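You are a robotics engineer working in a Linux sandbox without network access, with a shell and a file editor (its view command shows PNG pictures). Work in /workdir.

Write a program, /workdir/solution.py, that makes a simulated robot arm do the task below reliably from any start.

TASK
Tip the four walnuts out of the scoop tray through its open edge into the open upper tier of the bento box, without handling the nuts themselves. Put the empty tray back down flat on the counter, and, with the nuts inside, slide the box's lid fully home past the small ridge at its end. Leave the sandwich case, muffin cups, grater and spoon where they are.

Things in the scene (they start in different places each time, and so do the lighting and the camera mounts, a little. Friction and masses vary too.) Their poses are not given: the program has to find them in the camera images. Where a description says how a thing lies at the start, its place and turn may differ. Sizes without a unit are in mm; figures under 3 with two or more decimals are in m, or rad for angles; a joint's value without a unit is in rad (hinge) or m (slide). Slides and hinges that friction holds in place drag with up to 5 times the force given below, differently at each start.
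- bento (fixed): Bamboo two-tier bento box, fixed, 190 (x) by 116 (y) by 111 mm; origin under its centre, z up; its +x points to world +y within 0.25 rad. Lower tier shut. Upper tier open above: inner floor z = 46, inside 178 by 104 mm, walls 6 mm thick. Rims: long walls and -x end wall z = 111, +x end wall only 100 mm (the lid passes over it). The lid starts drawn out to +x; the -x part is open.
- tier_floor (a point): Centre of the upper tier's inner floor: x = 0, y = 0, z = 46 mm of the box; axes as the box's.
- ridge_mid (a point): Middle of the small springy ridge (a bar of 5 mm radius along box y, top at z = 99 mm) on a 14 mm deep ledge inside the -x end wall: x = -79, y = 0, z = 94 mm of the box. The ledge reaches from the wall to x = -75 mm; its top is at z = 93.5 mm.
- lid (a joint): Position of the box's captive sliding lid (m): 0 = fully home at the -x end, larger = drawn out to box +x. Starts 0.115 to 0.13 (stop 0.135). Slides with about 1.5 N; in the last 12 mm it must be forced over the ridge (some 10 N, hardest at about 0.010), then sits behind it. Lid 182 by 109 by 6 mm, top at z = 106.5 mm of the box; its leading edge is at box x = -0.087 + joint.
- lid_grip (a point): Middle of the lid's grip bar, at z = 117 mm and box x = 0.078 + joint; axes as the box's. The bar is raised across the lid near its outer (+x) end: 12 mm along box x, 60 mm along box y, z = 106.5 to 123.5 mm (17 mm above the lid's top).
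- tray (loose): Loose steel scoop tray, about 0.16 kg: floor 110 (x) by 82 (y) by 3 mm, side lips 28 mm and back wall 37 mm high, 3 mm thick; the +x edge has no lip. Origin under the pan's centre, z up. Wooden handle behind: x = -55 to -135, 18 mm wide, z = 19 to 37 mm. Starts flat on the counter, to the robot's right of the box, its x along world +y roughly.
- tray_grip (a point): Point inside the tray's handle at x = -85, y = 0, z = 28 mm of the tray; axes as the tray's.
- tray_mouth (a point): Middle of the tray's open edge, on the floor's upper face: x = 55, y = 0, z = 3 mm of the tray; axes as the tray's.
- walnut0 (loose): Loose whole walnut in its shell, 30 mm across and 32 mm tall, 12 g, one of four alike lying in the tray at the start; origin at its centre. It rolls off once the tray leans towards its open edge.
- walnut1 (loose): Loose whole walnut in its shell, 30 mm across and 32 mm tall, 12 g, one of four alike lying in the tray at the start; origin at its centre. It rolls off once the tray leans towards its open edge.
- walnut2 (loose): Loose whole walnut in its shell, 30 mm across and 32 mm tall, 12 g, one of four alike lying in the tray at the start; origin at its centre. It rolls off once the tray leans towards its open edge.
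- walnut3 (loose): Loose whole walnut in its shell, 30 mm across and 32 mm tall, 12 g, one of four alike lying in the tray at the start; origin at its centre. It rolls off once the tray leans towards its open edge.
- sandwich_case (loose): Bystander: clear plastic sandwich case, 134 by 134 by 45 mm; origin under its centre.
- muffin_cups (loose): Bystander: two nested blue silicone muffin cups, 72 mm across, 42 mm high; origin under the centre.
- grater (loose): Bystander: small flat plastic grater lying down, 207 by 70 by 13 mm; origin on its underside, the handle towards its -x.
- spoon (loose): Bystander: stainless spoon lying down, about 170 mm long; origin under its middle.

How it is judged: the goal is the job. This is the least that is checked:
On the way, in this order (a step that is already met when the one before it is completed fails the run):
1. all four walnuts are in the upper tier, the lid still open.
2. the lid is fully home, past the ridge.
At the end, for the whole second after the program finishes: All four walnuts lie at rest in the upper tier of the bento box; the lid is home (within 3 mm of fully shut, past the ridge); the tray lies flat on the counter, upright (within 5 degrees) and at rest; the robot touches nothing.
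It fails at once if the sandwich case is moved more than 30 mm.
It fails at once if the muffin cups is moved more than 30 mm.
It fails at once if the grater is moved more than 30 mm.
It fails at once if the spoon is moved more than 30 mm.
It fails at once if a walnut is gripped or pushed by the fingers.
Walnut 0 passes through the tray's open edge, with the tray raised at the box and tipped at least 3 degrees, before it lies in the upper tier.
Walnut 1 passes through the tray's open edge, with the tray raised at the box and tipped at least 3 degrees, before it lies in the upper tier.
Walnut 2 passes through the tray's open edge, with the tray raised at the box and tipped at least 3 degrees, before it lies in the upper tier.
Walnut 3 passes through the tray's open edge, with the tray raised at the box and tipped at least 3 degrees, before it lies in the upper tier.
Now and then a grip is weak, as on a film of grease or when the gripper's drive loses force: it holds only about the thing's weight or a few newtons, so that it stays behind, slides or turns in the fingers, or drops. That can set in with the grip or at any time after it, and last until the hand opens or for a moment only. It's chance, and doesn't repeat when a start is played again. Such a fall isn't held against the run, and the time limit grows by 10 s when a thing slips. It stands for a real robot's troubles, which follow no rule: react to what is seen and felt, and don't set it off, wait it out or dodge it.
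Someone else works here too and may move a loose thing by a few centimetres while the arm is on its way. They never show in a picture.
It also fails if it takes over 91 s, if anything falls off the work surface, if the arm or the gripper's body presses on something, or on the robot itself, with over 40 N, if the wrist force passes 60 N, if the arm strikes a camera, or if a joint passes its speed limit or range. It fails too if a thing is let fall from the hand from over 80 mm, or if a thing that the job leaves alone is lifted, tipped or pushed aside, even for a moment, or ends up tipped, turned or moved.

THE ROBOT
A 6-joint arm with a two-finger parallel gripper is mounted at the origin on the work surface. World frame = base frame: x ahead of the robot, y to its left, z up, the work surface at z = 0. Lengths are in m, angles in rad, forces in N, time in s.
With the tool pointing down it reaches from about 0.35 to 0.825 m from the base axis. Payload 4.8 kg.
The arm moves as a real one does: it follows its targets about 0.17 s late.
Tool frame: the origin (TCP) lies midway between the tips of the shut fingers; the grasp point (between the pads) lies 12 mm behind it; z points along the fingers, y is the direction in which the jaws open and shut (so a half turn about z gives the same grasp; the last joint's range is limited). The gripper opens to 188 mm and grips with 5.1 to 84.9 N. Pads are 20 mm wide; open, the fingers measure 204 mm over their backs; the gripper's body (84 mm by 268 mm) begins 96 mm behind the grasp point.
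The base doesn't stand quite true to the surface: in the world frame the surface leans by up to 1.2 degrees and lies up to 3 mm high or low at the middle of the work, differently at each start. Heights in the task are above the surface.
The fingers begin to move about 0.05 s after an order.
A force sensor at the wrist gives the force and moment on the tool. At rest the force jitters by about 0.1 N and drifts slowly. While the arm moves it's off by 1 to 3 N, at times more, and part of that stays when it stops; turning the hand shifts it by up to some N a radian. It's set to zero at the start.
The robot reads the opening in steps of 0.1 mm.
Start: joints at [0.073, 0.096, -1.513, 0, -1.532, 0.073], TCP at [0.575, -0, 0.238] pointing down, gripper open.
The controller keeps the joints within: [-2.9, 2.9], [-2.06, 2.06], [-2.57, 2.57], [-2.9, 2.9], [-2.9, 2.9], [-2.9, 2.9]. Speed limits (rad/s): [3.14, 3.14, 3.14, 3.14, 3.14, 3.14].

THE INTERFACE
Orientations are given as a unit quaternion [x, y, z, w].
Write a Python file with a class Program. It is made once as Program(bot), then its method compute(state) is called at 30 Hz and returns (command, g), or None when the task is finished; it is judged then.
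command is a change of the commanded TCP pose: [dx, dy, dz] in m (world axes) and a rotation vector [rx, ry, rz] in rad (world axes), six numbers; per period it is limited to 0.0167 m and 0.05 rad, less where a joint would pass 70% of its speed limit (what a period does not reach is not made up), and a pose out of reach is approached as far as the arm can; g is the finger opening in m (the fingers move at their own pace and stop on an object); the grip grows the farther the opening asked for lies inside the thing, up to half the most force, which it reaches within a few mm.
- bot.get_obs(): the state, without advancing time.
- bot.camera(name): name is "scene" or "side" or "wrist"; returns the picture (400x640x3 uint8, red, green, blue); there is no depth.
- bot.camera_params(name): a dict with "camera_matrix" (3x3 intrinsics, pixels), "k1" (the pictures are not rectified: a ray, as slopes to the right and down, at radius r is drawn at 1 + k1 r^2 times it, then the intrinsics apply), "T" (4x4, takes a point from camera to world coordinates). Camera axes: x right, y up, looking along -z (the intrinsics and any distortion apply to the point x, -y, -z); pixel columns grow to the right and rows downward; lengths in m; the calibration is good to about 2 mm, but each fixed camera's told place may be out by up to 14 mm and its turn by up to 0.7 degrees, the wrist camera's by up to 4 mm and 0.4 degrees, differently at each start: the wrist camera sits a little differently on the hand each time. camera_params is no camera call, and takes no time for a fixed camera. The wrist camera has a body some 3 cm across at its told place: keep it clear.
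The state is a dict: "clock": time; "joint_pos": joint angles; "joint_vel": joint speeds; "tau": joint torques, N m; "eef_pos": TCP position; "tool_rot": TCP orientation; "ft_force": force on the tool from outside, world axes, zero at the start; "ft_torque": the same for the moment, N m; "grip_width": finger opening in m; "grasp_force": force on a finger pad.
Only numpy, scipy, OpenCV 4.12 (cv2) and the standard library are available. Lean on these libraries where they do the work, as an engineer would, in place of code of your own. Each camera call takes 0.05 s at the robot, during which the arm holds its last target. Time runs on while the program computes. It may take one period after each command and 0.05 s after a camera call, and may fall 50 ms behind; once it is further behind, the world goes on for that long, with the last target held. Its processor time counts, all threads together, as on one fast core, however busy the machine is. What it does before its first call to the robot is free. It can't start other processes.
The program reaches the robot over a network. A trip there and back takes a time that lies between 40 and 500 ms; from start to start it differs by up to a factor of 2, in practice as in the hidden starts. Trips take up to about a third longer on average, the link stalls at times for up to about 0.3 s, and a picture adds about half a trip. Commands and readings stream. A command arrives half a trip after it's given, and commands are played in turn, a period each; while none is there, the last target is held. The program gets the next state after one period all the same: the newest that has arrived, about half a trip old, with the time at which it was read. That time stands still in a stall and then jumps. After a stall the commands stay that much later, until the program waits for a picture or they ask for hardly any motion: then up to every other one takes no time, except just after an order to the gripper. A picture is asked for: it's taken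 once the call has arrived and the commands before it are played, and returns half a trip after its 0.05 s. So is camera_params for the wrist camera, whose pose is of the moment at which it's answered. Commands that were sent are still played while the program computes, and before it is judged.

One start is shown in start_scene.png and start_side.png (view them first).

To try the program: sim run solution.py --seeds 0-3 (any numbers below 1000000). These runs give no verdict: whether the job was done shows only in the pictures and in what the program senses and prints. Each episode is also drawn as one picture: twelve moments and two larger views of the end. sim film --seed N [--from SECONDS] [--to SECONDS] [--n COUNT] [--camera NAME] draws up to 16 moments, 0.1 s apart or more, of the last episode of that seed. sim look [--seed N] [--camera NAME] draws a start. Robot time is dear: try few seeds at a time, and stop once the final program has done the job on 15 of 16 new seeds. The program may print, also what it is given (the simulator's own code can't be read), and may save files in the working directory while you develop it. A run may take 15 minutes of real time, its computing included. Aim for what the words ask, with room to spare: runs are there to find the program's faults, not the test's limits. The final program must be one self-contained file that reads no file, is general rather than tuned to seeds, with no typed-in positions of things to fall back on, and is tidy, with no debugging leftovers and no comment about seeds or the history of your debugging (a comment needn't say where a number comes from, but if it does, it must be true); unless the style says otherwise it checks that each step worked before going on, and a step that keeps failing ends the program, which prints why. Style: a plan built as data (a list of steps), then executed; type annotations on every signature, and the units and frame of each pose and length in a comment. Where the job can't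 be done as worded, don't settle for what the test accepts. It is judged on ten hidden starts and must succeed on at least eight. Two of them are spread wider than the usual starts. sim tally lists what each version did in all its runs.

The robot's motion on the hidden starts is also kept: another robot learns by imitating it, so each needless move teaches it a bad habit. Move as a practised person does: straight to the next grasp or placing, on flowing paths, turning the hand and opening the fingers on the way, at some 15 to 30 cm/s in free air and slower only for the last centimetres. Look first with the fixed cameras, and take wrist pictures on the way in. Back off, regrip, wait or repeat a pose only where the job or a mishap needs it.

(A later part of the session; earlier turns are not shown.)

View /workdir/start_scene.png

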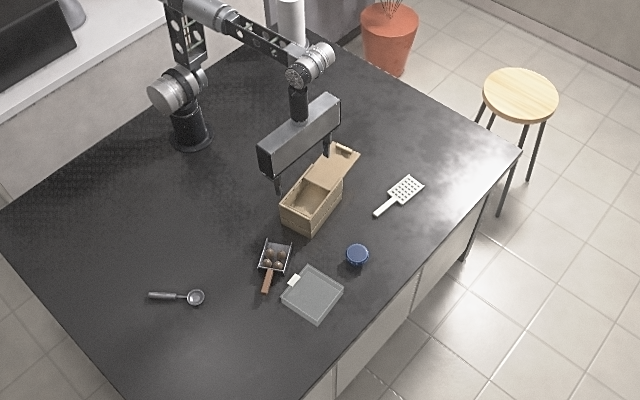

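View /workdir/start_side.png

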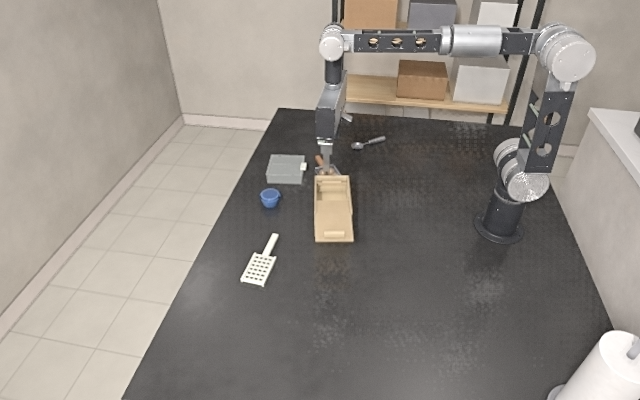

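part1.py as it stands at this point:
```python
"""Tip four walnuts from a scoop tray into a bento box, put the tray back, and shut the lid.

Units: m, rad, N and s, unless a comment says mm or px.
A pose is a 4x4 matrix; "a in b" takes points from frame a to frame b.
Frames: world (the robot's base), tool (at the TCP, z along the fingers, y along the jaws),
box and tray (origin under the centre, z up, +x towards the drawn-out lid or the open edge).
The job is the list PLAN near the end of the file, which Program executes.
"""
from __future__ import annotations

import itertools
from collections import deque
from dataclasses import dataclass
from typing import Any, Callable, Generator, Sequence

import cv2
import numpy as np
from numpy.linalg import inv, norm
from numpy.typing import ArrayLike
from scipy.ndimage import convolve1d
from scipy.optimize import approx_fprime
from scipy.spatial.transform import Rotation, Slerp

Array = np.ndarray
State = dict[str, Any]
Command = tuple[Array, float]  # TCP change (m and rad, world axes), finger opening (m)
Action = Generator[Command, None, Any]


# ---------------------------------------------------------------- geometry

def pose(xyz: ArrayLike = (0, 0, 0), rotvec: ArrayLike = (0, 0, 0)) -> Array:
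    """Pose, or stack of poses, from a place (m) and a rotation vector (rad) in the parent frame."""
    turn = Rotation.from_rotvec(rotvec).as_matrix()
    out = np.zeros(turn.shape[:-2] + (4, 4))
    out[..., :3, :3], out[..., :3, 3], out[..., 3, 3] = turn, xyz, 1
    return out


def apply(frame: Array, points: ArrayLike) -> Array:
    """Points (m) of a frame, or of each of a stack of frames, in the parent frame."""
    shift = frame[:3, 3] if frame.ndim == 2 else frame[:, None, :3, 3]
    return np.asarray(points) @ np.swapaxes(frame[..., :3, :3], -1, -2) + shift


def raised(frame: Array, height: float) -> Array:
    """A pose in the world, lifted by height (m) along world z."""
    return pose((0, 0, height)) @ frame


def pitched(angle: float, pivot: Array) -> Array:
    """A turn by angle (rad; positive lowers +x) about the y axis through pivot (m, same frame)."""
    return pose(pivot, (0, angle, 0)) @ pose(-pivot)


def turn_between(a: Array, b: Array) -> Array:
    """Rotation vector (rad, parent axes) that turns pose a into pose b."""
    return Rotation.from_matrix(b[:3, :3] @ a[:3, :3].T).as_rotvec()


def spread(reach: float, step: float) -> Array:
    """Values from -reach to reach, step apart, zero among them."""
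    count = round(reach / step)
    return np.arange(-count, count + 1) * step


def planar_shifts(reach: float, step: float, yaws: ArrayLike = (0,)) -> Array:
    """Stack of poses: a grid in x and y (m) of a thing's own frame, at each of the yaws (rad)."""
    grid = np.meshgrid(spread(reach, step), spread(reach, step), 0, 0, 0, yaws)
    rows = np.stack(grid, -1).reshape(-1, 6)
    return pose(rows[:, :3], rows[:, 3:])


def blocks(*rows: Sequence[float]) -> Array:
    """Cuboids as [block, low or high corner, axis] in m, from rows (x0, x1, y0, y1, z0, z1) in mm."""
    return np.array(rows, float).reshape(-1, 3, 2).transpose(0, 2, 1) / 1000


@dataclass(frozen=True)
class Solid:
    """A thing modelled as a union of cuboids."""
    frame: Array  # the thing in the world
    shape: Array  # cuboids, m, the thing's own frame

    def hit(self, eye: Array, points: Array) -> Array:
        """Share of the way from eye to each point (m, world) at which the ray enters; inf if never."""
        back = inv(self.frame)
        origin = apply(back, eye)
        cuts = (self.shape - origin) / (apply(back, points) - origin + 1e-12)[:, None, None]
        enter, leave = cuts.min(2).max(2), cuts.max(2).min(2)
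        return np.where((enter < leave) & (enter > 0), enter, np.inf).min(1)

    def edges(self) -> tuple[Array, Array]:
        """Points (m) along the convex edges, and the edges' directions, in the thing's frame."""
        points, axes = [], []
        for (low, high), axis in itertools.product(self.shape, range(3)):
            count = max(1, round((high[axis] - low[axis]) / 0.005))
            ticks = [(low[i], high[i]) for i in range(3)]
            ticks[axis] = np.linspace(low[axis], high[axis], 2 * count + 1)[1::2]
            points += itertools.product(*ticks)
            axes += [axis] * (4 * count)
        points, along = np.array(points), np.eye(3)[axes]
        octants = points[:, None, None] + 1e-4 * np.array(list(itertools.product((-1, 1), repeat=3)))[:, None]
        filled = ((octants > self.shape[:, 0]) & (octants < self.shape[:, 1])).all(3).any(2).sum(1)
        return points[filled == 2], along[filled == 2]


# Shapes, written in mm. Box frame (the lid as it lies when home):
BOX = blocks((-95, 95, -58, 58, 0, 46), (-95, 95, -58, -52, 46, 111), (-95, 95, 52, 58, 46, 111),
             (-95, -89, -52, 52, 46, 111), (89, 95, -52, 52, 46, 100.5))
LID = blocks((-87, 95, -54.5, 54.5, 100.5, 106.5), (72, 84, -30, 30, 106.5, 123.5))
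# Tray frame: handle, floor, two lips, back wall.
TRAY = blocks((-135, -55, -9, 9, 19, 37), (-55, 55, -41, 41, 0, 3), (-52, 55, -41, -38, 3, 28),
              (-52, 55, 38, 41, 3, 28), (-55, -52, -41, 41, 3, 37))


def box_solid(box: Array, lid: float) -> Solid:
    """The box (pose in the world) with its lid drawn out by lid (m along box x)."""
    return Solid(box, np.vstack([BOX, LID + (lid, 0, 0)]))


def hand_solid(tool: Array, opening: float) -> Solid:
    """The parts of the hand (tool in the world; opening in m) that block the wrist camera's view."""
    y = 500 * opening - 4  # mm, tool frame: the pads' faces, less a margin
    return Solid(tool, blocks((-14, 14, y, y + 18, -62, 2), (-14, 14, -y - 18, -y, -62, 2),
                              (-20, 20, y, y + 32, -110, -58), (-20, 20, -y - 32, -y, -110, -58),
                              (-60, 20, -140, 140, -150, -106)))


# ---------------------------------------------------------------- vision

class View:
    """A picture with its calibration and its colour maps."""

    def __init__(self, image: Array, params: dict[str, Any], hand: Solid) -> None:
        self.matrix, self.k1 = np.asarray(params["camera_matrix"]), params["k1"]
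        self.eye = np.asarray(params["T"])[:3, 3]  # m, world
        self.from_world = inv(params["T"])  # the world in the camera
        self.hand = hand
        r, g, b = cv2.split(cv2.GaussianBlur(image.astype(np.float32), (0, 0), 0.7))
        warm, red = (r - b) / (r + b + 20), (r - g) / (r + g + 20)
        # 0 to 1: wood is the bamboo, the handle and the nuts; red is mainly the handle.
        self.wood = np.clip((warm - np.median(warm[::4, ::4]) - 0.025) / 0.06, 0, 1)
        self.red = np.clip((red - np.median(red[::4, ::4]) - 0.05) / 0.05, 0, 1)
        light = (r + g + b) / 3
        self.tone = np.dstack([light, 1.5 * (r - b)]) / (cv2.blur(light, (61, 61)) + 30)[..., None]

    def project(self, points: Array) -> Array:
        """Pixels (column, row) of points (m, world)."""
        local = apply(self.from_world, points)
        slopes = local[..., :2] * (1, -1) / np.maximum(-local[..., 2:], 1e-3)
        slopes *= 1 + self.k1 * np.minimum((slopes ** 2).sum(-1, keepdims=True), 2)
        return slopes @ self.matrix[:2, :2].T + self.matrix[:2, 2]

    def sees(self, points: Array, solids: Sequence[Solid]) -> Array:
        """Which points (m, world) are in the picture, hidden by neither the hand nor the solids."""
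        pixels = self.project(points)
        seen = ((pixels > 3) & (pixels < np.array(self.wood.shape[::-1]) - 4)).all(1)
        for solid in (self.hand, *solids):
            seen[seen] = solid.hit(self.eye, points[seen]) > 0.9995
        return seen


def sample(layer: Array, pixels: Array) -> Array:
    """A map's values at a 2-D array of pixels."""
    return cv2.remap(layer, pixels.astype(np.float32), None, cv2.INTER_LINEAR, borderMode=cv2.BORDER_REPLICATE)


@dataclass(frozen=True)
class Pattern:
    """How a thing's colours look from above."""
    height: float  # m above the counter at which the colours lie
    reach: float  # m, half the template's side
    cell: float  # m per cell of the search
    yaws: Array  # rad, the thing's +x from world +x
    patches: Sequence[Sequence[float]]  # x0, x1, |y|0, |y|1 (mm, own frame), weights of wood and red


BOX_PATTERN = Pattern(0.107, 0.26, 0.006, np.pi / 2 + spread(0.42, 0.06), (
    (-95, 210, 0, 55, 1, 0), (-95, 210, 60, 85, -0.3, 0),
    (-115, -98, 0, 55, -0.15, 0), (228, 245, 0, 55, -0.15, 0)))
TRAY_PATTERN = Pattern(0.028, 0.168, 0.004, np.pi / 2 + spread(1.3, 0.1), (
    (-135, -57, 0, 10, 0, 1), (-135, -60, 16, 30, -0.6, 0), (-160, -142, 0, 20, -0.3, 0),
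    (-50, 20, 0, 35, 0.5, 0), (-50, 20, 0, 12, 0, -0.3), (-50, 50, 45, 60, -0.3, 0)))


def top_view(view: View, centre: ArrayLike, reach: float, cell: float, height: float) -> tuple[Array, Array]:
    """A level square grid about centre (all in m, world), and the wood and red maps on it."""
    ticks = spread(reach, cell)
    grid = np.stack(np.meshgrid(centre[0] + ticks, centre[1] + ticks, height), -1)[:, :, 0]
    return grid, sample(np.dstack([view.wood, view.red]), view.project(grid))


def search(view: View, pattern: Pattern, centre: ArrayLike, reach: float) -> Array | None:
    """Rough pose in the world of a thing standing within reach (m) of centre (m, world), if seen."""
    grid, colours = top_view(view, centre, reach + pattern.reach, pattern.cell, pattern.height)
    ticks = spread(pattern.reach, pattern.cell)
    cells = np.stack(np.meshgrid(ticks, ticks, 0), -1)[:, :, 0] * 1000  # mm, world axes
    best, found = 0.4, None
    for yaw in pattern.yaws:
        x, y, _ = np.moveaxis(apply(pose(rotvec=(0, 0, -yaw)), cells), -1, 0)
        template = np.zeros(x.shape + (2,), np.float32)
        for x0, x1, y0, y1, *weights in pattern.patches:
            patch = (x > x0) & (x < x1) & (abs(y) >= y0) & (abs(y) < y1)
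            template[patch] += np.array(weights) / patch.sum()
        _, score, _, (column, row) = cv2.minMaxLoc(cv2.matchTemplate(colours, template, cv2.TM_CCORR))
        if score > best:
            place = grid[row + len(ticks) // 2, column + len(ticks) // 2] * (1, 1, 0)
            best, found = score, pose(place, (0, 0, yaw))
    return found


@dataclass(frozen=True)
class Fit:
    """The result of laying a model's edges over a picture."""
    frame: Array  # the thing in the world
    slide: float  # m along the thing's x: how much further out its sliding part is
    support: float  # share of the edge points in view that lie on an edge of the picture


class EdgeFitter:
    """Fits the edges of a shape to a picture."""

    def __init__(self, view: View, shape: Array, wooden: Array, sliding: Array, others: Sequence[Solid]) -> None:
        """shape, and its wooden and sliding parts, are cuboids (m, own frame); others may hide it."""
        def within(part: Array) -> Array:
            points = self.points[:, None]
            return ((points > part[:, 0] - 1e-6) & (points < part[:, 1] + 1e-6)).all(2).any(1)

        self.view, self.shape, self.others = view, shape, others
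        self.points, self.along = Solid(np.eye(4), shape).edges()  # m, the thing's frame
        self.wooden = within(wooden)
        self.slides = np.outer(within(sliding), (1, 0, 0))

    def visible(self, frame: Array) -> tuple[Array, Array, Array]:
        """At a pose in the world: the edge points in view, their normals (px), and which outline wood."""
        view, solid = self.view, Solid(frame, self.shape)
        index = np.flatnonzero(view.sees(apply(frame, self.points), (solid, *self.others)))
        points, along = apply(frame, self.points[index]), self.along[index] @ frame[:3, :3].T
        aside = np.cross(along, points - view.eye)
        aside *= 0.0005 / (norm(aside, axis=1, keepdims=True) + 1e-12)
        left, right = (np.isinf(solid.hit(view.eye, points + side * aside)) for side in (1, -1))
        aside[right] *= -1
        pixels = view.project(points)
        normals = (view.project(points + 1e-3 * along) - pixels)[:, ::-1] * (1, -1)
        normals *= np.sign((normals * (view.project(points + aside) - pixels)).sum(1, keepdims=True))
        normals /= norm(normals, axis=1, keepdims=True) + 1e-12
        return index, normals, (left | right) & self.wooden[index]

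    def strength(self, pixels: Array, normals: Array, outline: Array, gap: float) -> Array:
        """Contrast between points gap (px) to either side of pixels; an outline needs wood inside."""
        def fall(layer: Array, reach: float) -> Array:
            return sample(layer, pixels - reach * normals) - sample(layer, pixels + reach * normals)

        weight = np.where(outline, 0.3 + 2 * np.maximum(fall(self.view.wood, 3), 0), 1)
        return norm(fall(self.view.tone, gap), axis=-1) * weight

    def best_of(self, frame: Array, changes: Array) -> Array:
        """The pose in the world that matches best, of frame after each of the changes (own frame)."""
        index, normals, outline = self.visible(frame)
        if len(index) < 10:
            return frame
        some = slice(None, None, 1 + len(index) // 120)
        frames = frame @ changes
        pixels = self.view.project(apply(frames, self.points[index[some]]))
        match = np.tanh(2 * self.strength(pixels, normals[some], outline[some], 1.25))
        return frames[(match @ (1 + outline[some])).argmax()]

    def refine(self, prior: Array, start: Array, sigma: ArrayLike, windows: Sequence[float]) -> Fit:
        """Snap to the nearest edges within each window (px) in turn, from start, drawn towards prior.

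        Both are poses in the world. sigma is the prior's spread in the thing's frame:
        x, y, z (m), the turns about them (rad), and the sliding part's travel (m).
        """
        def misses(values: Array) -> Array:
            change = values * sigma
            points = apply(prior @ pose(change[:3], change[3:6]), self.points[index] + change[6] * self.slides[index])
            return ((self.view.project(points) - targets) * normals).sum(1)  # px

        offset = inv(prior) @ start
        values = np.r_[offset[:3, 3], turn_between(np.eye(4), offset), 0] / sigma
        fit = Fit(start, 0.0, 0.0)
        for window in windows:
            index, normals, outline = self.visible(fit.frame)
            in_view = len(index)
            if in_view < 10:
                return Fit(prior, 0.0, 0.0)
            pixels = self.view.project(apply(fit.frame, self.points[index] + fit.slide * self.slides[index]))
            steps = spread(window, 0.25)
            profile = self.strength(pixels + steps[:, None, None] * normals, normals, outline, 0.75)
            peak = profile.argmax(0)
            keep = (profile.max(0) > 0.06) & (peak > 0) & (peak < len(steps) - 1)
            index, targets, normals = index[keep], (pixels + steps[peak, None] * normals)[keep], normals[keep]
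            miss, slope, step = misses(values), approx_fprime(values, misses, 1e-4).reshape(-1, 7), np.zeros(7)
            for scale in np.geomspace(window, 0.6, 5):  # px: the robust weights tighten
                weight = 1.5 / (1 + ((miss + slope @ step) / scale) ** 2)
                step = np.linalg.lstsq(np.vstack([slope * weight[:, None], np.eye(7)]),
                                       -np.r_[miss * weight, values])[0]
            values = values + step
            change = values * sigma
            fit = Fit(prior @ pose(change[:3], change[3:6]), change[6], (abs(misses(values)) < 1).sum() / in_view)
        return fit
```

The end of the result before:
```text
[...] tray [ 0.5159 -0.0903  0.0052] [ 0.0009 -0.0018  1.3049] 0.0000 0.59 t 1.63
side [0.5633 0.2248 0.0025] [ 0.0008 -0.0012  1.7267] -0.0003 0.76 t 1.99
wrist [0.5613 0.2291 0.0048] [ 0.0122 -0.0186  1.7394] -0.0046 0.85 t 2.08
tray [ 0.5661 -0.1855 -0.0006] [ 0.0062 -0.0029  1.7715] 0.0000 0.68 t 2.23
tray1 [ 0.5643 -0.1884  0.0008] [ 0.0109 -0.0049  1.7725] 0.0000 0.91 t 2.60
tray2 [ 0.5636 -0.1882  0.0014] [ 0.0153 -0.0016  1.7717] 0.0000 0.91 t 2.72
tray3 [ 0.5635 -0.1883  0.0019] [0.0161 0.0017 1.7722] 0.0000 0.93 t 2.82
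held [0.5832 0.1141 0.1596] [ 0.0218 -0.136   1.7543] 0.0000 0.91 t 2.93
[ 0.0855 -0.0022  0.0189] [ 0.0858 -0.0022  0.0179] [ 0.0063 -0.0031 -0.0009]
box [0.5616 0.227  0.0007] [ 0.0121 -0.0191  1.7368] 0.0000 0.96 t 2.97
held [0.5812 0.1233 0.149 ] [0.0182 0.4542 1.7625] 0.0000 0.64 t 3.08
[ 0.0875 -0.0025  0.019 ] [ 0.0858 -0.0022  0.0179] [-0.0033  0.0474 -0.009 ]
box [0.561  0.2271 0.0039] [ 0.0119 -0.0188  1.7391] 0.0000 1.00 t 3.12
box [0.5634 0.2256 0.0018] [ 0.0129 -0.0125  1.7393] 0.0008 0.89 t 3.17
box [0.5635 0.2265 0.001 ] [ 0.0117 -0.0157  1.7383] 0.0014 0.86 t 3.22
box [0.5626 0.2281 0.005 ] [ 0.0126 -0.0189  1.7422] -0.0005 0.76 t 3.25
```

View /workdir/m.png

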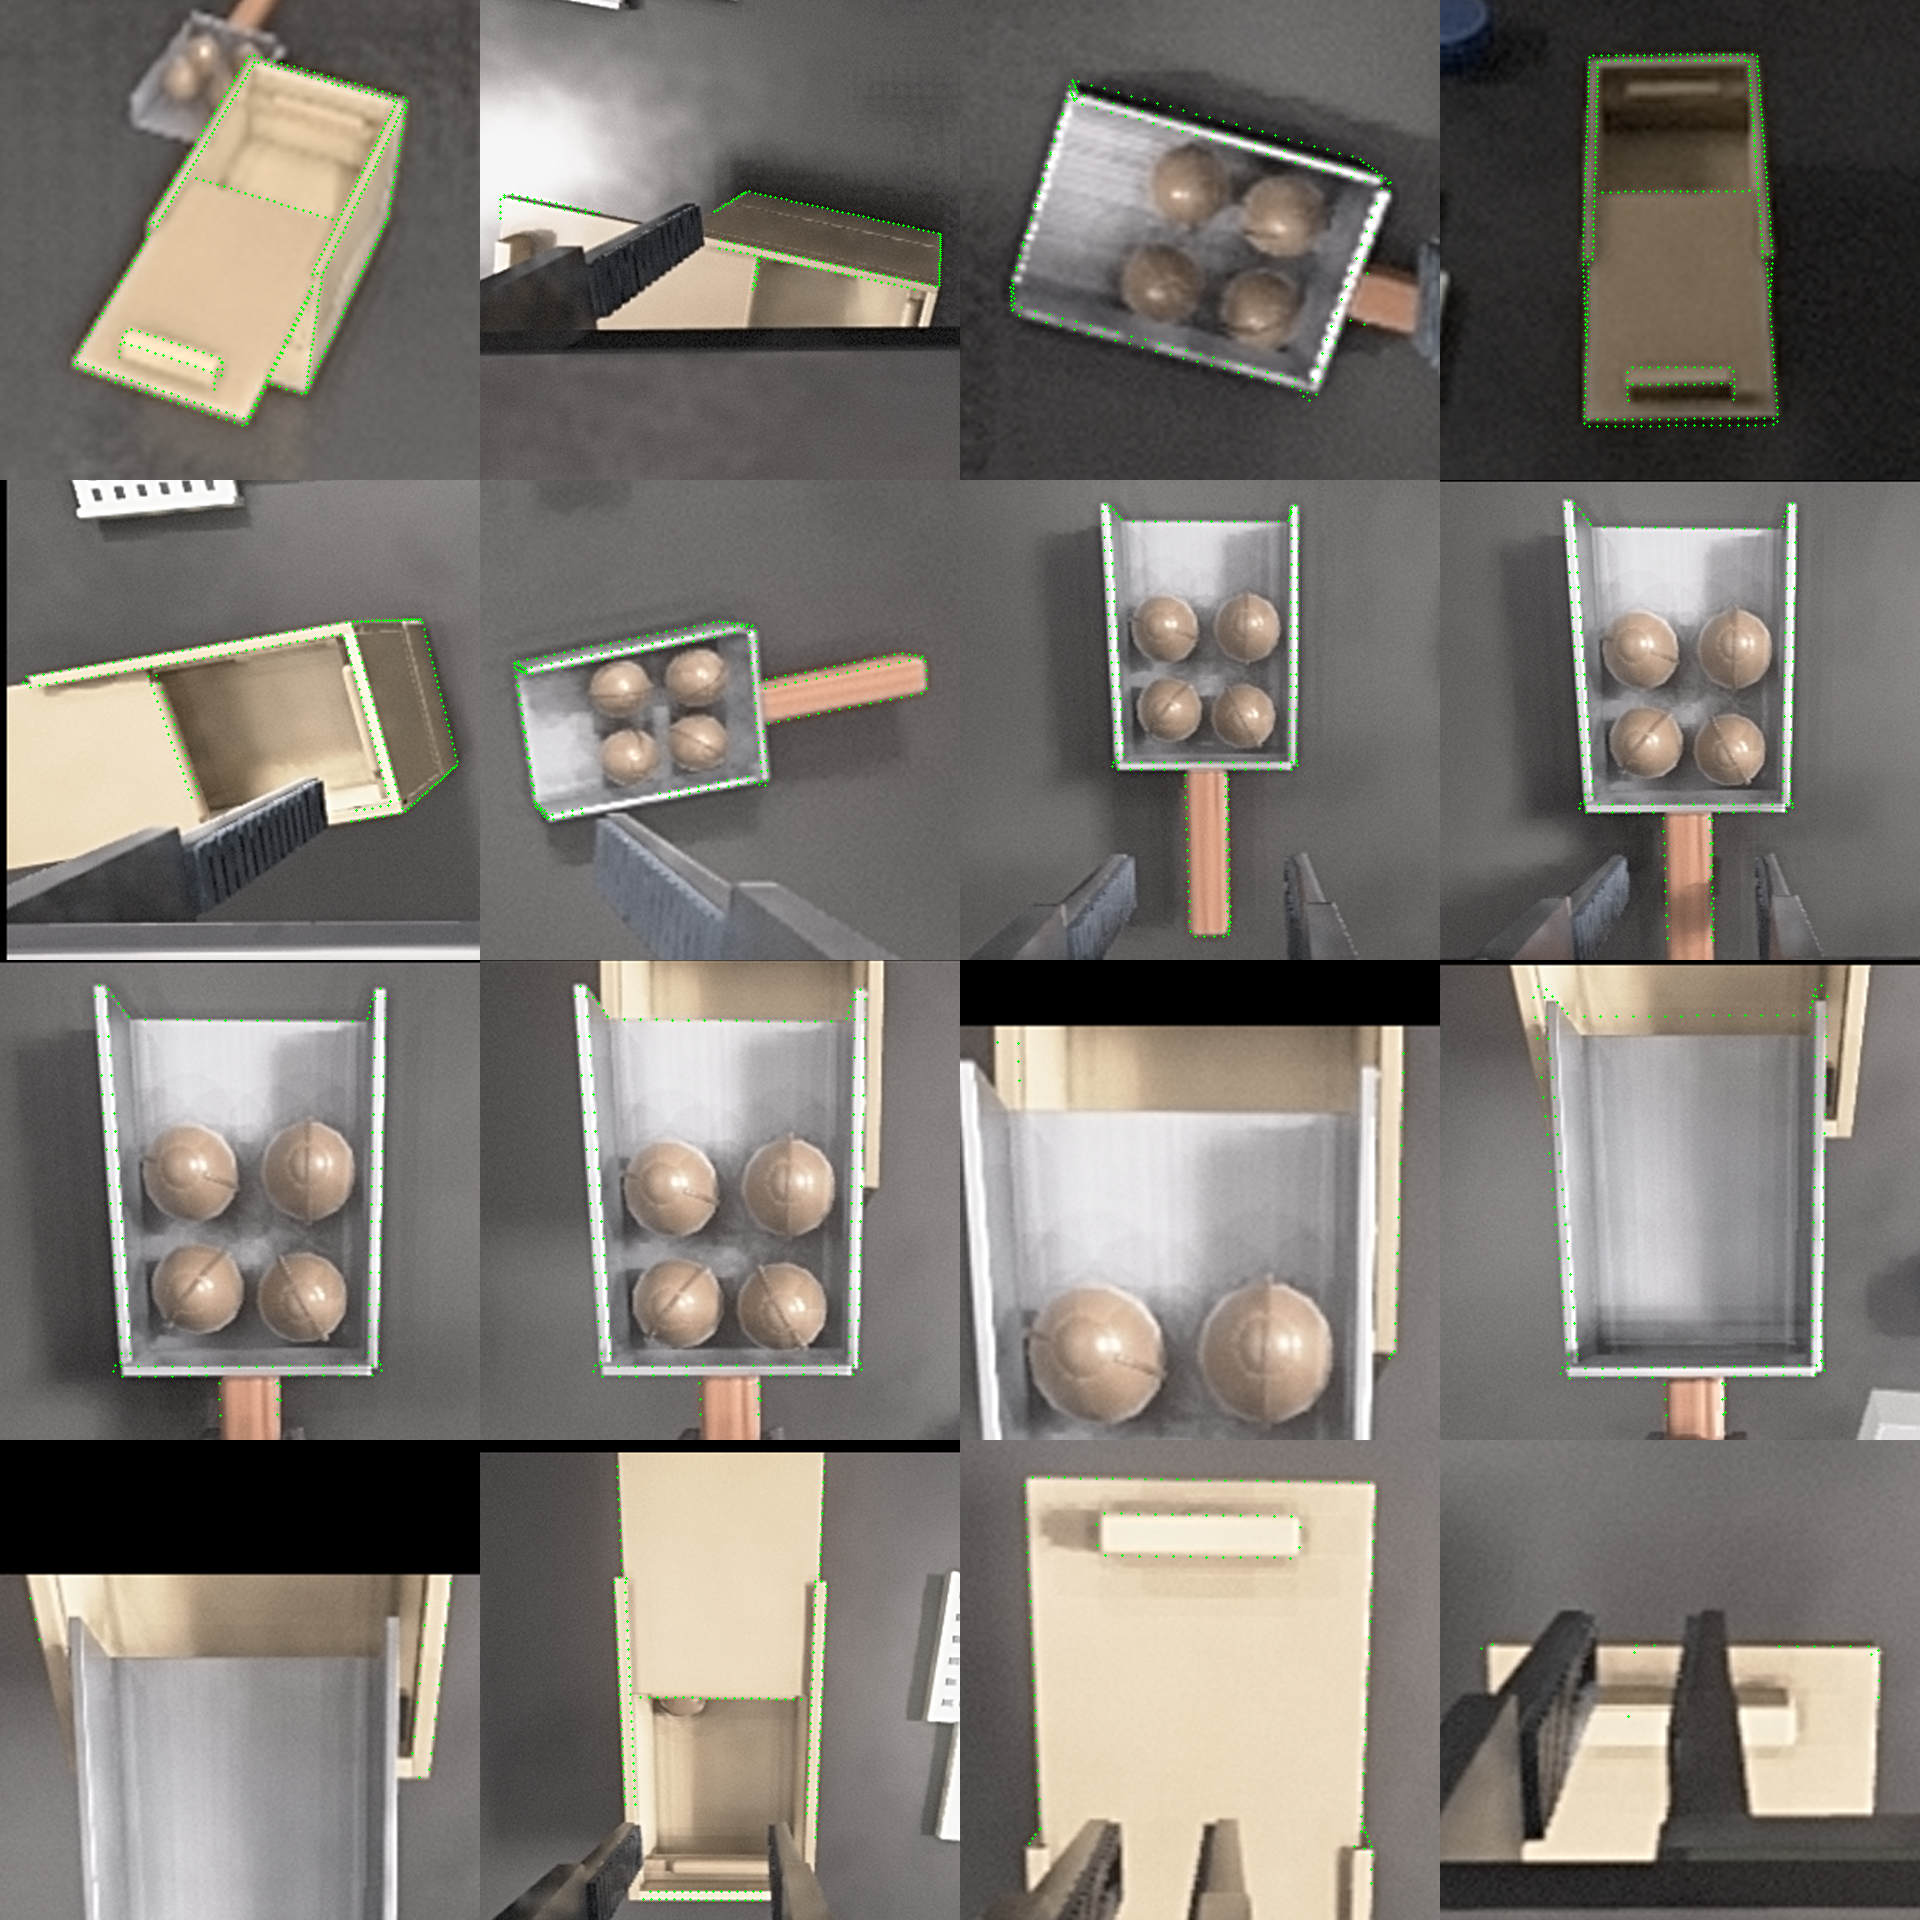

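```bash
cd /workdir; cat > part2.py <<'E'


def fit_box(view: View, box: Array, lid: float, reach: float, sigma: ArrayLike,
            others: Sequence[Solid] = ()) -> Fit:
    """Fit the box within reach (m) of a pose in the world; lid (m) is its expected joint value."""
    shape = box_solid(box, lid).shape
    fitter = EdgeFitter(view, shape, shape, shape[len(BOX):], others)
    starts = (box, fitter.best_of(box, planar_shifts(reach, reach / 16)))
    near, far = (fitter.refine(box, start, sigma, (4, 3, 2, 1.5)) for start in starts)
    return far if far.support > near.support + 0.03 else near


def fit_standing_tray(view: View, tray: Array, reach: float) -> Fit:
    """Fit the tray on the counter within reach (m) of a pose in the world."""
    fitter = EdgeFitter(view, TRAY, TRAY[:1], TRAY[:0], ())
    start = fitter.best_of(tray, planar_shifts(reach, reach / 10, spread(0.08, 0.02)))
    return fitter.refine(tray, start, (0.03, 0.03, 0.005, 0.01, 0.01, 0.1, 1), (2.5, 2, 1.5, 1.5))


def fit_held_tray(view: View, tray: Array) -> Fit:
    """Fit the tray in the hand, expected at a pose in the world; it may have turned or slid."""
    fitter = EdgeFitter(view, TRAY, TRAY[:1], TRAY[:0], ())
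    fits = []
    # Pitches (rad) and shifts along x, y and z (m) of the tray: first nearby, then after a slip.
    for ranges in ((spread(0.06, 0.015), spread(0.004, 0.001), spread(0.005, 0.001), (0,)),
                   (np.arange(-0.2, 1.0, 0.025), spread(0.015, 0.0015), (0,), np.arange(-0.021, 0.007, 0.003))):
        rows = np.array(list(itertools.product(*ranges)))
        changes = pose(PINCH + rows[:, 1:], rows[:, :1] * (0, 1, 0)) @ pose(-PINCH)
        start = fitter.best_of(tray, changes)
        fits.append(fitter.refine(start, start, (0.005, 0.004, 0.005, 0.01, 0.05, 0.01, 1), (3, 2, 1.5, 1.5)))
        if fits[-1].support > 0.8:
            break
    return fits[np.argmax([fit.support for fit in fits])]


def nuts_in_tray(view: View, tray: Array) -> int:
    """How many walnuts a wrist picture shows in the tray (pose in the world)."""
    grid = np.stack(np.meshgrid(spread(0.053, 0.001), spread(0.039, 0.001), 0.018), -1)[:, :, 0]  # m, tray
    points = apply(tray, grid)
    over_pan = np.isfinite(Solid(tray, TRAY[1:]).hit(view.eye, points.reshape(-1, 3))).reshape(grid.shape[:2])
    brown = (sample(view.wood, view.project(points)) > 0.6) & over_pan
    brown = binary_fill_holes(np.pad(brown, 15)).astype(np.float32)
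    disc = cv2.getStructuringElement(cv2.MORPH_ELLIPSE, (25, 25)).astype(np.float32)  # mm
    cover = cv2.filter2D(brown, -1, disc / disc.sum())
    count = 0
    while cover.max() > 0.6:
        cv2.circle(cover, cv2.minMaxLoc(cover)[3], 24, 0, -1)
        count += 1
    return count


# ---------------------------------------------------------------- motion

PERIOD = 1 / 30  # s
POINTING_DOWN = pose(rotvec=(np.pi, 0, 0))  # the tool in any z-up frame, tool x along its x
START = pose((0.575, 0, 0.238)) @ POINTING_DOWN  # the tool's first target, in the world (m)
BLEND = 6  # periods to either side over which a path is smoothed
FREE_SPEED, CARRY_SPEED = 0.27, 0.2  # m/s
BUMP = 18.0  # N at the wrist: an unplanned contact


class Setback(Exception):
    """A step did not work; resume names the step to go on from, by default the same one."""

    def __init__(self, reason: str, resume: str | None = None) -> None:
        super().__init__(reason)
        self.resume = resume


class Hopeless(Exception):
    """The job can no longer be done."""


@dataclass(frozen=True)
class Leg:
    """A straight piece of a path."""
    goal: Array  # the tool in the world
    speed: float = FREE_SPEED  # m/s
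    turn_rate: float = 1.1  # rad/s


def smooth_path(start: Array, legs: Sequence[Leg]) -> Array:
    """Tool poses in the world, one per period, from start along the legs with corners rounded."""
    frames, times = [start], [0.0]
    for leg in legs:
        times.append(times[-1] + max(PERIOD, norm(leg.goal[:3, 3] - frames[-1][:3, 3]) / leg.speed,
                                     norm(turn_between(frames[-1], leg.goal)) / leg.turn_rate))
        frames.append(leg.goal)
    knots = [np.r_[frame[:3, 3], turn_between(start, frame)] for frame in frames]
    clock = np.clip(np.arange(-BLEND, times[-1] / PERIOD + BLEND + 1) * PERIOD, 0, times[-1])
    window = np.hanning(2 * BLEND + 3)[1:-1]
    path = convolve1d(make_interp_spline(times, knots, k=1)(clock), window / window.sum(), axis=0, mode="nearest")
    return pose(path[1:, :3], path[1:, 3:]) @ pose(-start[:3, 3]) @ start


class Arm:
    """The robot: its latest state, its targets and its cameras."""

    def __init__(self, bot: Any) -> None:
        self.bot = bot
        self.state: State = bot.get_obs()
        self.target = START  # the commanded tool pose in the world
        self.opening = float(self.state["grip_width"])  # m, commanded
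        self.forces: deque[Array] = deque([np.zeros(3)], maxlen=4)  # N, world axes
        self.wrist_params: dict[str, Any] | None = None  # "T" is the camera in the tool

    def update(self, state: State) -> None:
        self.state = state
        self.forces.append(np.asarray(state["ft_force"]))

    @property
    def tool(self) -> Array:
        """The measured tool pose in the world."""
        return pose(self.state["eef_pos"], Rotation.from_quat(self.state["tool_rot"]).as_rotvec())

    @property
    def force(self) -> Array:
        """The smoothed force on the tool (N, world axes)."""
        return np.median(self.forces, axis=0)

    def bumped(self) -> bool:
        return norm(self.force) > BUMP

    def look(self, camera: str) -> View:
        """Take a picture, once the commands sent so far have been played."""
        if camera == "wrist" and self.wrist_params is None:
            params = self.bot.camera_params(camera)
            self.update(self.bot.get_obs())
            self.wrist_params = {**params, "T": inv(self.tool) @ params["T"]}
        image = self.bot.camera(camera)
        self.forces.clear()
        self.update(self.bot.get_obs())
        if camera == "wrist":
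            params = {**self.wrist_params, "T": self.tool @ self.wrist_params["T"]}
        else:
            params = self.bot.camera_params(camera)
        return View(image, params, hand_solid(self.tool, self.state["grip_width"]))

    def command(self, target: Array) -> Command:
        """The command that moves the target to a tool pose in the world."""
        change = np.r_[target[:3, 3] - self.target[:3, 3], turn_between(self.target, target)]
        self.target = target
        return change, self.opening

    def move(self, *legs: Leg, until: Callable[[], bool] | None = None) -> Action:
        """Follow the legs in one flowing motion; returns whether until cut it short."""
        for target in smooth_path(self.target, legs):
            if until is not None and until():
                return True
            yield self.command(target)
        return False

    def hold(self, seconds: float, until: Callable[[], bool] | None = None) -> Action:
        """Keep the target for at most seconds; returns whether until came true."""
        for _ in range(round(seconds / PERIOD)):
            if until is not None and until():
                return True
            yield self.command(self.target)
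        return False

    def wrist_view(self) -> Action:
        """Let the arm catch up with its target; returns a wrist picture."""
        yield from self.hold(0.23)
        return self.look("wrist")


# ---------------------------------------------------------------- the job

NUTS = 4
WORKSPACE = (0.55, 0.0)  # m, world: the middle of the arm's reach, about which things are sought
GOOD_FIT = 0.5  # least support of a fit that is trusted

# Tray frame, m. The handle is held close behind the pan, where the load has the shortest lever.
GRASP = pose((-0.068, 0, 0.010)) @ POINTING_DOWN  # the tool in the tray
PINCH = np.array((-0.068, 0, 0.028))  # where the pads meet the handle
HEEL = np.array((-0.055, 0, 0))  # the pan's rear bottom edge
MOUTH = np.array((0.055, 0, 0.003))  # the middle of the open edge
HOVER = pose((-0.008, 0, 0.058))  # shift of the grasp at which the fingers clear the tray
HANDLE_OPENING = 0.046  # m
LEAN_BACK = -0.16  # rad of pitch that keeps the nuts in

# Box frame, m.
SPOUT_X = -0.05  # where the tray's mouth pours
CARRY_Z, POUR_Z = 0.142, 0.122  # height of the mouth as it arrives and as it pours
POUR_PITCH = 0.5  # rad
PUSH_Z = 0.1135  # height of the finger tips behind the lid's grip bar
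HOME_X = 0.094  # TCP x with the fingers against the bar of a lid that is home
PUSH_OPENING = 0.02  # m


class Job:
    """What is known of the scene, and the actions that the plan's steps name."""

    def __init__(self, arm: Arm) -> None:
        self.arm = arm
        self.box = np.eye(4)  # the box in the world; set by survey
        self.lid = 0.1225  # m, the lid's joint; the middle of its range until measured
        self.tray = np.eye(4)  # the tray in the world, where it stands or last stood; set by survey
        self.grasp = GRASP  # the tool in the tray, as last measured
        self.pour_pitch = POUR_PITCH  # rad
        self.poured = False

    # -- seeing and feeling

    def update_box(self, view: View, reach: float, sigma: ArrayLike, others: Sequence[Solid] = ()) -> bool:
        """Correct the box and lid from a picture (arguments as for fit_box); returns whether it fitted."""
        fit = fit_box(view, self.box, self.lid, reach, sigma, others)
        if fit.support > GOOD_FIT:
            self.box, self.lid = fit.frame, self.lid + fit.slide
        return fit.support > GOOD_FIT

    def empty_handed(self) -> bool:
        return self.arm.state["grip_width"] < 0.012

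    def mishap(self) -> bool:
        return self.empty_handed() or self.arm.bumped()

    def inspect_load(self) -> Action:
        """Measure how the tray lies in the hand; returns the picture and the tray in the world."""
        view = yield from self.arm.wrist_view()
        if self.empty_handed():
            raise Setback("the tray slipped out of the hand", "find tray")
        fit = fit_held_tray(view, self.arm.tool @ inv(self.grasp))
        if fit.support > GOOD_FIT:
            self.grasp = inv(fit.frame) @ self.arm.tool
        return view, self.arm.tool @ inv(self.grasp)

    # -- poses and paths

    def at_spout(self, height: float, pitch: float) -> Array:
        """The tray in the world with its mouth over the opening at height (m, box frame) and pitch (rad)."""
        return self.box @ pose((SPOUT_X, 0, height), (0, pitch, 0)) @ pose(-MOUTH)

    def short_of_box(self, low: Array, high: Array) -> Array:
        """Between two tray poses in the world: the last one short of the box's end, at high's height."""
        corners = MOUTH + ((0, -0.041, 0), (0, 0.041, 0))  # m, tray frame
        fronts = [apply(inv(self.box) @ tray, corners)[:, 0].max() for tray in (low, high)]  # m, box x
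        share = np.clip((-0.125 - fronts[0]) / max(fronts[1] - fronts[0], 1e-3), 0, 1)
        place = low[:3, 3] + (high[:3, 3] - low[:3, 3]) * (share, share, 1)
        return pose(place, share * turn_between(low, high)) @ pose(-low[:3, 3]) @ low

    def over_box(self, x: float, z: float) -> Array:
        """The tool in the world, pointing down on the box's centre line at x and z (m, box frame)."""
        return self.box @ pose((x, 0, z)) @ POINTING_DOWN

    def set_down(self, *way: Leg) -> Action:
        """Bring the tray along way, stand it where it stood, and let go."""
        arm, rest = self.arm, self.tray @ self.grasp
        yield from arm.move(*way, Leg(raised(rest, 0.008), 0.15, 0.5), Leg(rest, 0.03), until=self.mishap)
        yield from arm.hold(0.2)
        arm.opening = HANDLE_OPENING
        yield from arm.hold(0.1)

    # -- actions

    def find_box(self) -> Action:
        view = self.arm.look("side")
        box = search(view, BOX_PATTERN, WORKSPACE, 0.36)
        if box is None:
            view = self.arm.look("scene")
            box = search(view, BOX_PATTERN, WORKSPACE, 0.36)
        if box is None:
            raise Setback("the box is not to be seen")
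        self.box = box
        self.update_box(view, 0.03, (0.03, 0.03, 0.001, 0.002, 0.002, 0.1, 0.005))
        yield from ()

    def find_tray(self) -> Action:
        arm = self.arm
        if arm.target is not START:
            arm.opening = HANDLE_OPENING
            yield from arm.move(Leg(raised(arm.target, max(0.0, START[2, 3] - arm.target[2, 3]))))
        tray = search(arm.look("scene"), TRAY_PATTERN, np.add(WORKSPACE, (0, -0.15)), 0.3)
        if tray is None:
            raise Setback("the tray is not to be seen standing on the counter")
        view = arm.look("wrist")
        fit = fit_standing_tray(view, tray, 0.03)
        self.tray = fit.frame if fit.support > GOOD_FIT else tray
        self.update_box(view, 0.036, (0.03, 0.03, 0.004, 0.008, 0.008, 0.02, 0.003))

    def pick_up(self) -> Action:
        def gripped() -> bool:
            return arm.state["grasp_force"] > 20 or self.empty_handed()

        arm = self.arm
        arm.opening = HANDLE_OPENING
        hover = self.tray @ HOVER @ GRASP
        way = [Leg(hover)]
        if arm.target[2, 3] > 0.15:
            # Stay above the box's rim until the fingers are past its end.
            here, there = (apply(inv(self.box), tool[:3, 3])[0] for tool in (arm.target, hover))  # m, box x
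            share = np.clip((here + 0.14) / max(here - there, 1e-3), 0.5, 1)
            place = arm.target[:3, 3] + share * (hover[:3, 3] - arm.target[:3, 3])
            place[2] = max(place[2], 0.16)
            way.insert(0, Leg(pose(place, share * turn_between(arm.target, hover)) @ pose(-arm.target[:3, 3]) @ arm.target))
        yield from arm.move(*way)
        view = yield from arm.wrist_view()
        tray = search(view, TRAY_PATTERN, self.tray[:2, 3], 0.08)
        fit = None if tray is None else fit_standing_tray(view, tray, 0.012)
        if fit is None or fit.support < GOOD_FIT:
            raise Setback("the tray is not under the hand", "find tray")
        self.tray, self.grasp = fit.frame, GRASP
        way = [Leg(self.tray @ pose((-0.007, 0, 0.036)) @ GRASP, 0.15),
               Leg(self.tray @ pose((-0.005, 0, 0.003)) @ GRASP, 0.1), Leg(self.tray @ GRASP, 0.04)]
        if (yield from arm.move(*way, until=arm.bumped)):
            raise Setback("the fingers met something on the way down", "find tray")
        yield from arm.hold(0.1)
        arm.opening = 0.0
        yield from arm.hold(1.6, until=gripped)
        if not 0.014 < arm.state["grip_width"] < 0.023:
            raise Setback("the fingers missed the handle", "find tray")

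    def lift(self) -> Action:
        leaning = self.tray @ pitched(LEAN_BACK, HEEL)
        yield from self.arm.move(Leg(raised(leaning, 0.012) @ GRASP, 0.06, 0.45))
        _, tray = yield from self.inspect_load()
        if tray[2, 0] < -0.5 * LEAN_BACK or apply(inv(self.tray) @ tray, HEEL)[2] < 0.004:
            self.grasp = GRASP
            yield from self.set_down()
            raise Setback("the tray slid in the fingers as it was lifted", "pick up")

    def carry(self) -> Action:
        low, high = raised(self.tray @ pitched(LEAN_BACK, HEEL), 0.06), self.at_spout(CARRY_Z, LEAN_BACK)
        yield from self.arm.move(*(Leg(tray @ self.grasp, CARRY_SPEED, 0.8)
                                   for tray in (low, self.short_of_box(low, high), high)), until=self.mishap)
        view, tray = yield from self.inspect_load()
        print("nuts", nuts_in_tray(view, tray))
        self.update_box(view, 0.012, (0.003, 0.005, 0.002, 0.002, 0.002, 0.003, 0.001),
                        [Solid(tray, TRAY + ((-0.002,), (0.002,)))])

    def pour(self) -> Action:
        yield from self.arm.move(Leg(self.at_spout(POUR_Z + 0.004, 0.1) @ self.grasp, 0.1, 0.6),
                                 Leg(self.at_spout(POUR_Z, self.pour_pitch) @ self.grasp, 0.1, 0.4), until=self.mishap)
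        yield from self.arm.hold(0.2)
        view, tray = yield from self.inspect_load()
        print("nuts", nuts_in_tray(view, tray))

    def put_down(self) -> Action:
        low, high = raised(self.tray, 0.06), self.at_spout(CARRY_Z, 0.2)
        yield from self.set_down(Leg(self.short_of_box(low, high) @ self.grasp), Leg(low @ self.grasp))
        view = yield from self.arm.wrist_view()
        fit = fit_standing_tray(view, self.tray, 0.012)

    def reach_lid(self) -> Action:
        arm = self.arm
        yield from arm.move(Leg(self.tray @ HOVER @ GRASP, 0.2), Leg(self.over_box(-0.13, 0.17)), Leg(self.over_box(0.1, 0.18)))
        view = yield from arm.wrist_view()
        self.update_box(view, 0.008, (0.002, 0.005, 0.004, 0.005, 0.005, 0.01, 0.004))

    def shut_lid(self) -> Action:
        def hard() -> bool:
            return arm.force @ self.box[:3, 0] > 30

        arm = self.arm
        arm.opening = PUSH_OPENING
        behind = HOME_X + self.lid + 0.014
        yield from arm.move(Leg(self.over_box(behind, 0.145)), Leg(self.over_box(behind, PUSH_Z), 0.12),
                            Leg(self.over_box(behind - 0.018, PUSH_Z), 0.06),
                            Leg(self.over_box(HOME_X + 0.02, PUSH_Z), 0.12),
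                            Leg(self.over_box(HOME_X - 0.012, PUSH_Z), 0.01), until=hard)
        yield from arm.hold(0.5)
        yield from arm.move(Leg(self.over_box(HOME_X + 0.01, PUSH_Z), 0.1), Leg(self.over_box(HOME_X + 0.01, 0.15), 0.2), Leg(self.over_box(0.04, 0.18), 0.2))
        view = yield from arm.wrist_view()
        self.lid = 0.0
        self.update_box(view, 0.004, (0.002, 0.005, 0.004, 0.005, 0.005, 0.01, 0.004))


@dataclass(frozen=True)
class Step:
    """One step of the plan. Its action ends by checking its result and raises Setback if it is wrong."""
    name: str
    action: Callable[[Job], Action]
    tries: int = 3


PLAN = [
    Step("find box", Job.find_box),
    Step("find tray", Job.find_tray),
    Step("pick up", Job.pick_up),
    Step("lift", Job.lift),
    Step("carry", Job.carry),
    Step("pour", Job.pour),
    Step("put down", Job.put_down),
    Step("reach lid", Job.reach_lid),
    Step("shut lid", Job.shut_lid),
]


def execute(plan: Sequence[Step], job: Job) -> Action:
    """Run the steps in order, going back where a setback says, until done or a step keeps failing."""
    names = [step.name for step in plan]
    failures = dict.fromkeys(names, 0)
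    index = 0
    while index < len(plan):
        step = plan[index]
        try:
            yield from step.action(job)
            index += 1
        except Setback as setback:
            failures[step.name] += 1
            print(f"{step.name}: {setback}")
            if failures[step.name] >= step.tries:
                print(f"Stopped: '{step.name}' failed {step.tries} times.")
                return
            index = names.index(setback.resume or step.name)
        except Hopeless as reason:
            print(f"Stopped at '{step.name}': {reason}.")
            return
    print("Done: the tray is empty and back on the counter, and the lid is home.")


class Program:
    def __init__(self, bot: Any) -> None:
        self.arm = Arm(bot)
        self.commands = execute(PLAN, Job(self.arm))

    def compute(self, state: State) -> Command | None:
        self.arm.update(state)
        return next(self.commands, None)
E
cat part1.py part2.py | sed 's/^from scipy.ndimage import convolve1d/from scipy.interpolate import make_interp_spline\nfrom scipy.ndimage import binary_fill_holes, convolve1d/; s/import Rotation, Slerp/import Rotation/' > solution.py
cat > devtail.py <<'E'

import pickle as _pk
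np.set_printoptions(precision=4,suppress=True,linewidth=200)
_L=dict(log=[],pics=[],fits=[],tag='')
def _wrap(step):
    def act(job):
        _L['tag']=step.name; _L['job']=job
        yield from step.action(job)
    import dataclasses
    return dataclasses.replace(step,action=act)
PLAN=[_wrap(s) for s in PLAN]
_vi=View.__init__
def _v(s,im,p,h):
    _vi(s,im,p,h); s.im=im; s.no=len(_L['pics'])
    if 'job' in _L: _L['pics'].append((_L['tag'],im,p,_L['job'].arm.state))
View.__init__=_v
def _wf(f):
    def g(v,*a,**k):
        r=f(v,*a,**k); n=f.__name__; x=''
        if n=='fit_box': x='lid %.4f'%(a[1]+r.slide)
        if n=='fit_held_tray':
            G=inv(r.frame)@v.hand.frame; x='G %s pitch %.3f'%(G[:3,3],-turn_between(GRASP,G)[1])
        if 'job' in _L:
            _L['fits'].append((v.no,n,r.frame,(a[1]+r.slide) if n=='fit_box' else 0,r.support,a[0]))
            print('%5.1f %-9s %-6s'%(_L['job'].arm.state['clock'],_L['tag'],n[4:8]),r.frame[:3,3],Rotation.from_matrix(r.frame[:3,:3]).as_euler('xyz').round(3),'s %.2f'%r.support,x)
        return r
    return g
fit_box,fit_standing_tray,fit_held_tray=map(_wf,(fit_box,fit_standing_tray,fit_held_tray))
_pc=Program.compute
def _c(s,st):
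    c=None
    try:
        c=_pc(s,st)
    finally:
        _L['log'].append((_L['tag'],st,s.arm.target,s.arm.opening,_L['job'].box))
        if c is None:
            k='%05d'%(int(s.arm.bot.camera_params('scene')['T'][0,3]*1e7)%100000); print('KEY',k)
            _pk.dump({n:_L[n] for n in ('log','pics','fits')},open('/workdir/d/r_%s.pkl'%k,'wb'))
    return c
Program.compute=_c
E
cat > go.sh <<'E'
cd /workdir; cat solution.py devtail.py > dev.py; sim run dev.py --seeds $1 | tee last.txt
awk '/^seed [0-9]+:/{s=$2+0} /KEY/{system("mv d/r_"$2".pkl d/s"s".pkl")}' last.txt
E
cat > lg.py <<'E'
from dev import *
import sys
D=_pk.load(open('d/s%s.pkl'%sys.argv[1],'rb')); tags=sys.argv[2].split(','); k=int(sys.argv[3])
for tag,st,c,g,B in [l for l in D['log'] if l[0] in tags][::k]:
    R=Rotation.from_quat(st['tool_rot']).as_matrix()
    a=1000*apply(inv(B),c[:3,3])
    if tag=='shut lid' and (a[0]>125 or a[2]>125): continue
    print('%-6s %.2f'%(tag,st['clock']),a.round(1),(1000*apply(inv(B),st['eef_pos'])).round(1),(st['ft_force']@B[:3,:3]).round(1),(st['ft_torque']@R).round(2),'%.4f %.1f'%(st['grip_width'],st['grasp_force']))
E
bash go.sh 0-1; python3 lg.py 0 "shut lid" 3;python3 lg.py 1 "shut lid" 4
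```

```text
seed 0: ran (26.18 s, 0.85 s of it while the program computed)
  peaks (forces smoothed over 0.04 s; joint_speed as a share of its limit): {'wrist_N': 25.65, 'joint_speed': 0.44}
  printed:
      0.2 find box  box    [ 0.4431  0.1121 -0.    ] [-0.    0.    1.33] s 0.64 lid 0.1271
      1.2 find tray stan   [ 0.5159 -0.0902  0.0053] [ 0.001 -0.003  1.305] s 0.61 
      1.2 find tray box    [0.4427 0.1021 0.0066] [ 0.012 -0.014  1.34 ] s 0.88 lid 0.1276
      3.5 pick up   stan   [ 0.5168 -0.0913  0.0027] [ 0.001 -0.006  1.308] s 0.93 
      6.5 lift      held   [ 0.5176 -0.0929  0.0234] [ 0.002 -0.164  1.318] s 0.96 G [-0.0672  0.0019  0.0097] pitch 0.001
      8.7 carry     held   [ 0.4197 -0.0014  0.1361] [ 0.017 -0.176  1.338] s 0.91 G [-0.0672  0.0019  0.01  ] pitch -0.001
    nuts 4
      8.7 carry     box    [0.4457 0.1034 0.0045] [ 0.012 -0.013  1.341] s 0.87 lid 0.1276
     11.4 pour      held   [0.4243 0.0026 0.1483] [0.009 0.508 1.338] s 0.83 G [-0.0667  0.0017  0.0101] pitch 0.020
    nuts 0
     14.1 put down  stan   [ 0.5165 -0.0913  0.0035] [ 0.008 -0.002  1.311] s 0.88 
     17.0 reach lid box    [0.4482 0.1027 0.0057] [ 0.014 -0.011  1.34 ] s 0.85 lid 0.1264
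     24.8 shut lid  box    [0.4471 0.1015 0.007 ] [ 0.014 -0.002  1.34 ] s 0.84 lid 0.0012
    Done: the tray is empty and back on the counter, and the lid is home.
    KEY 17387
seed 1: ran (27.42 s, 1.12 s of it while the program computed)
  peaks (forces smoothed over 0.04 s; joint_speed as a share of its limit): {'wrist_N': 22.36, 'joint_speed': 0.44}
  printed:
      0.1 find box  box    [0.5636 0.2223 0.0006] [ 0.    -0.     1.726] s 0.79 lid 0.1225
      0.9 find tray stan   [ 0.5661 -0.1854 -0.0003] [ 0.008 -0.003  1.772] s 0.67 
      0.9 find tray box    [0.5614 0.2293 0.0041] [ 0.011 -0.018  1.739] s 0.86 lid 0.1174
      3.5 pick up   stan   [ 0.5639 -0.1887  0.0014] [0.011 0.    1.774] s 0.95 
      6.3 lift      held   [ 0.5632 -0.1885  0.0223] [ 0.014 -0.147  1.761] s 0.95 G [-0.0689 -0.0017  0.0092] pitch 0.013
      9.0 carry     held   [0.5801 0.1259 0.1334] [ 0.015 -0.18   1.739] s 0.94 G [-0.0687 -0.0016  0.0095] pitch 0.012
    nuts 4
      9.0 carry     box    [0.5619 0.2261 0.0025] [ 0.011 -0.018  1.74 ] s 0.90 lid 0.1174
     11.8 pour      held   [0.58   0.1237 0.1451] [0.023 0.5   1.76 ] s 0.92 G [-0.0683 -0.0015  0.0106] pitch 0.029
    nuts 0
     15.0 put down  stan   [ 0.5643 -0.1888  0.0016] [ 0.018 -0.001  1.772] s 0.90 
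     18.4 reach lid box    [0.5646 0.2261 0.0011] [ 0.01  -0.012  1.738] s 0.88 lid 0.1191
     26.0 shut lid  box    [ 0.5644  0.2229 -0.0001] [ 0.009 -0.005  1.744] s 0.66 lid 0.0036
    Done: the tray is empty and back on the counter, and the lid is home.
    KEY 14306
seed 0 drawn, picture: /workdir/pics/film_5_0.png
seed 1 drawn, picture: /workdir/pics/film_5_1.png
2 run
Traceback (most recent call last):
  File "/workdir/lg.py", line 3, in <module>
    D=_pk.load(open('d/s%s.pkl'%sys.argv[1],'rb')); tags=sys.argv[2].split(','); k=int(sys.argv[3])
      ^^^
NameError: name '_pk' is not defined
Traceback (most recent call last):
  File "/workdir/lg.py", line 3, in <module>
    D=_pk.load(open('d/s%s.pkl'%sys.argv[1],'rb')); tags=sys.argv[2].split(','); k=int(sys.argv[3])
      ^^^
NameError: name '_pk' is not defined
```

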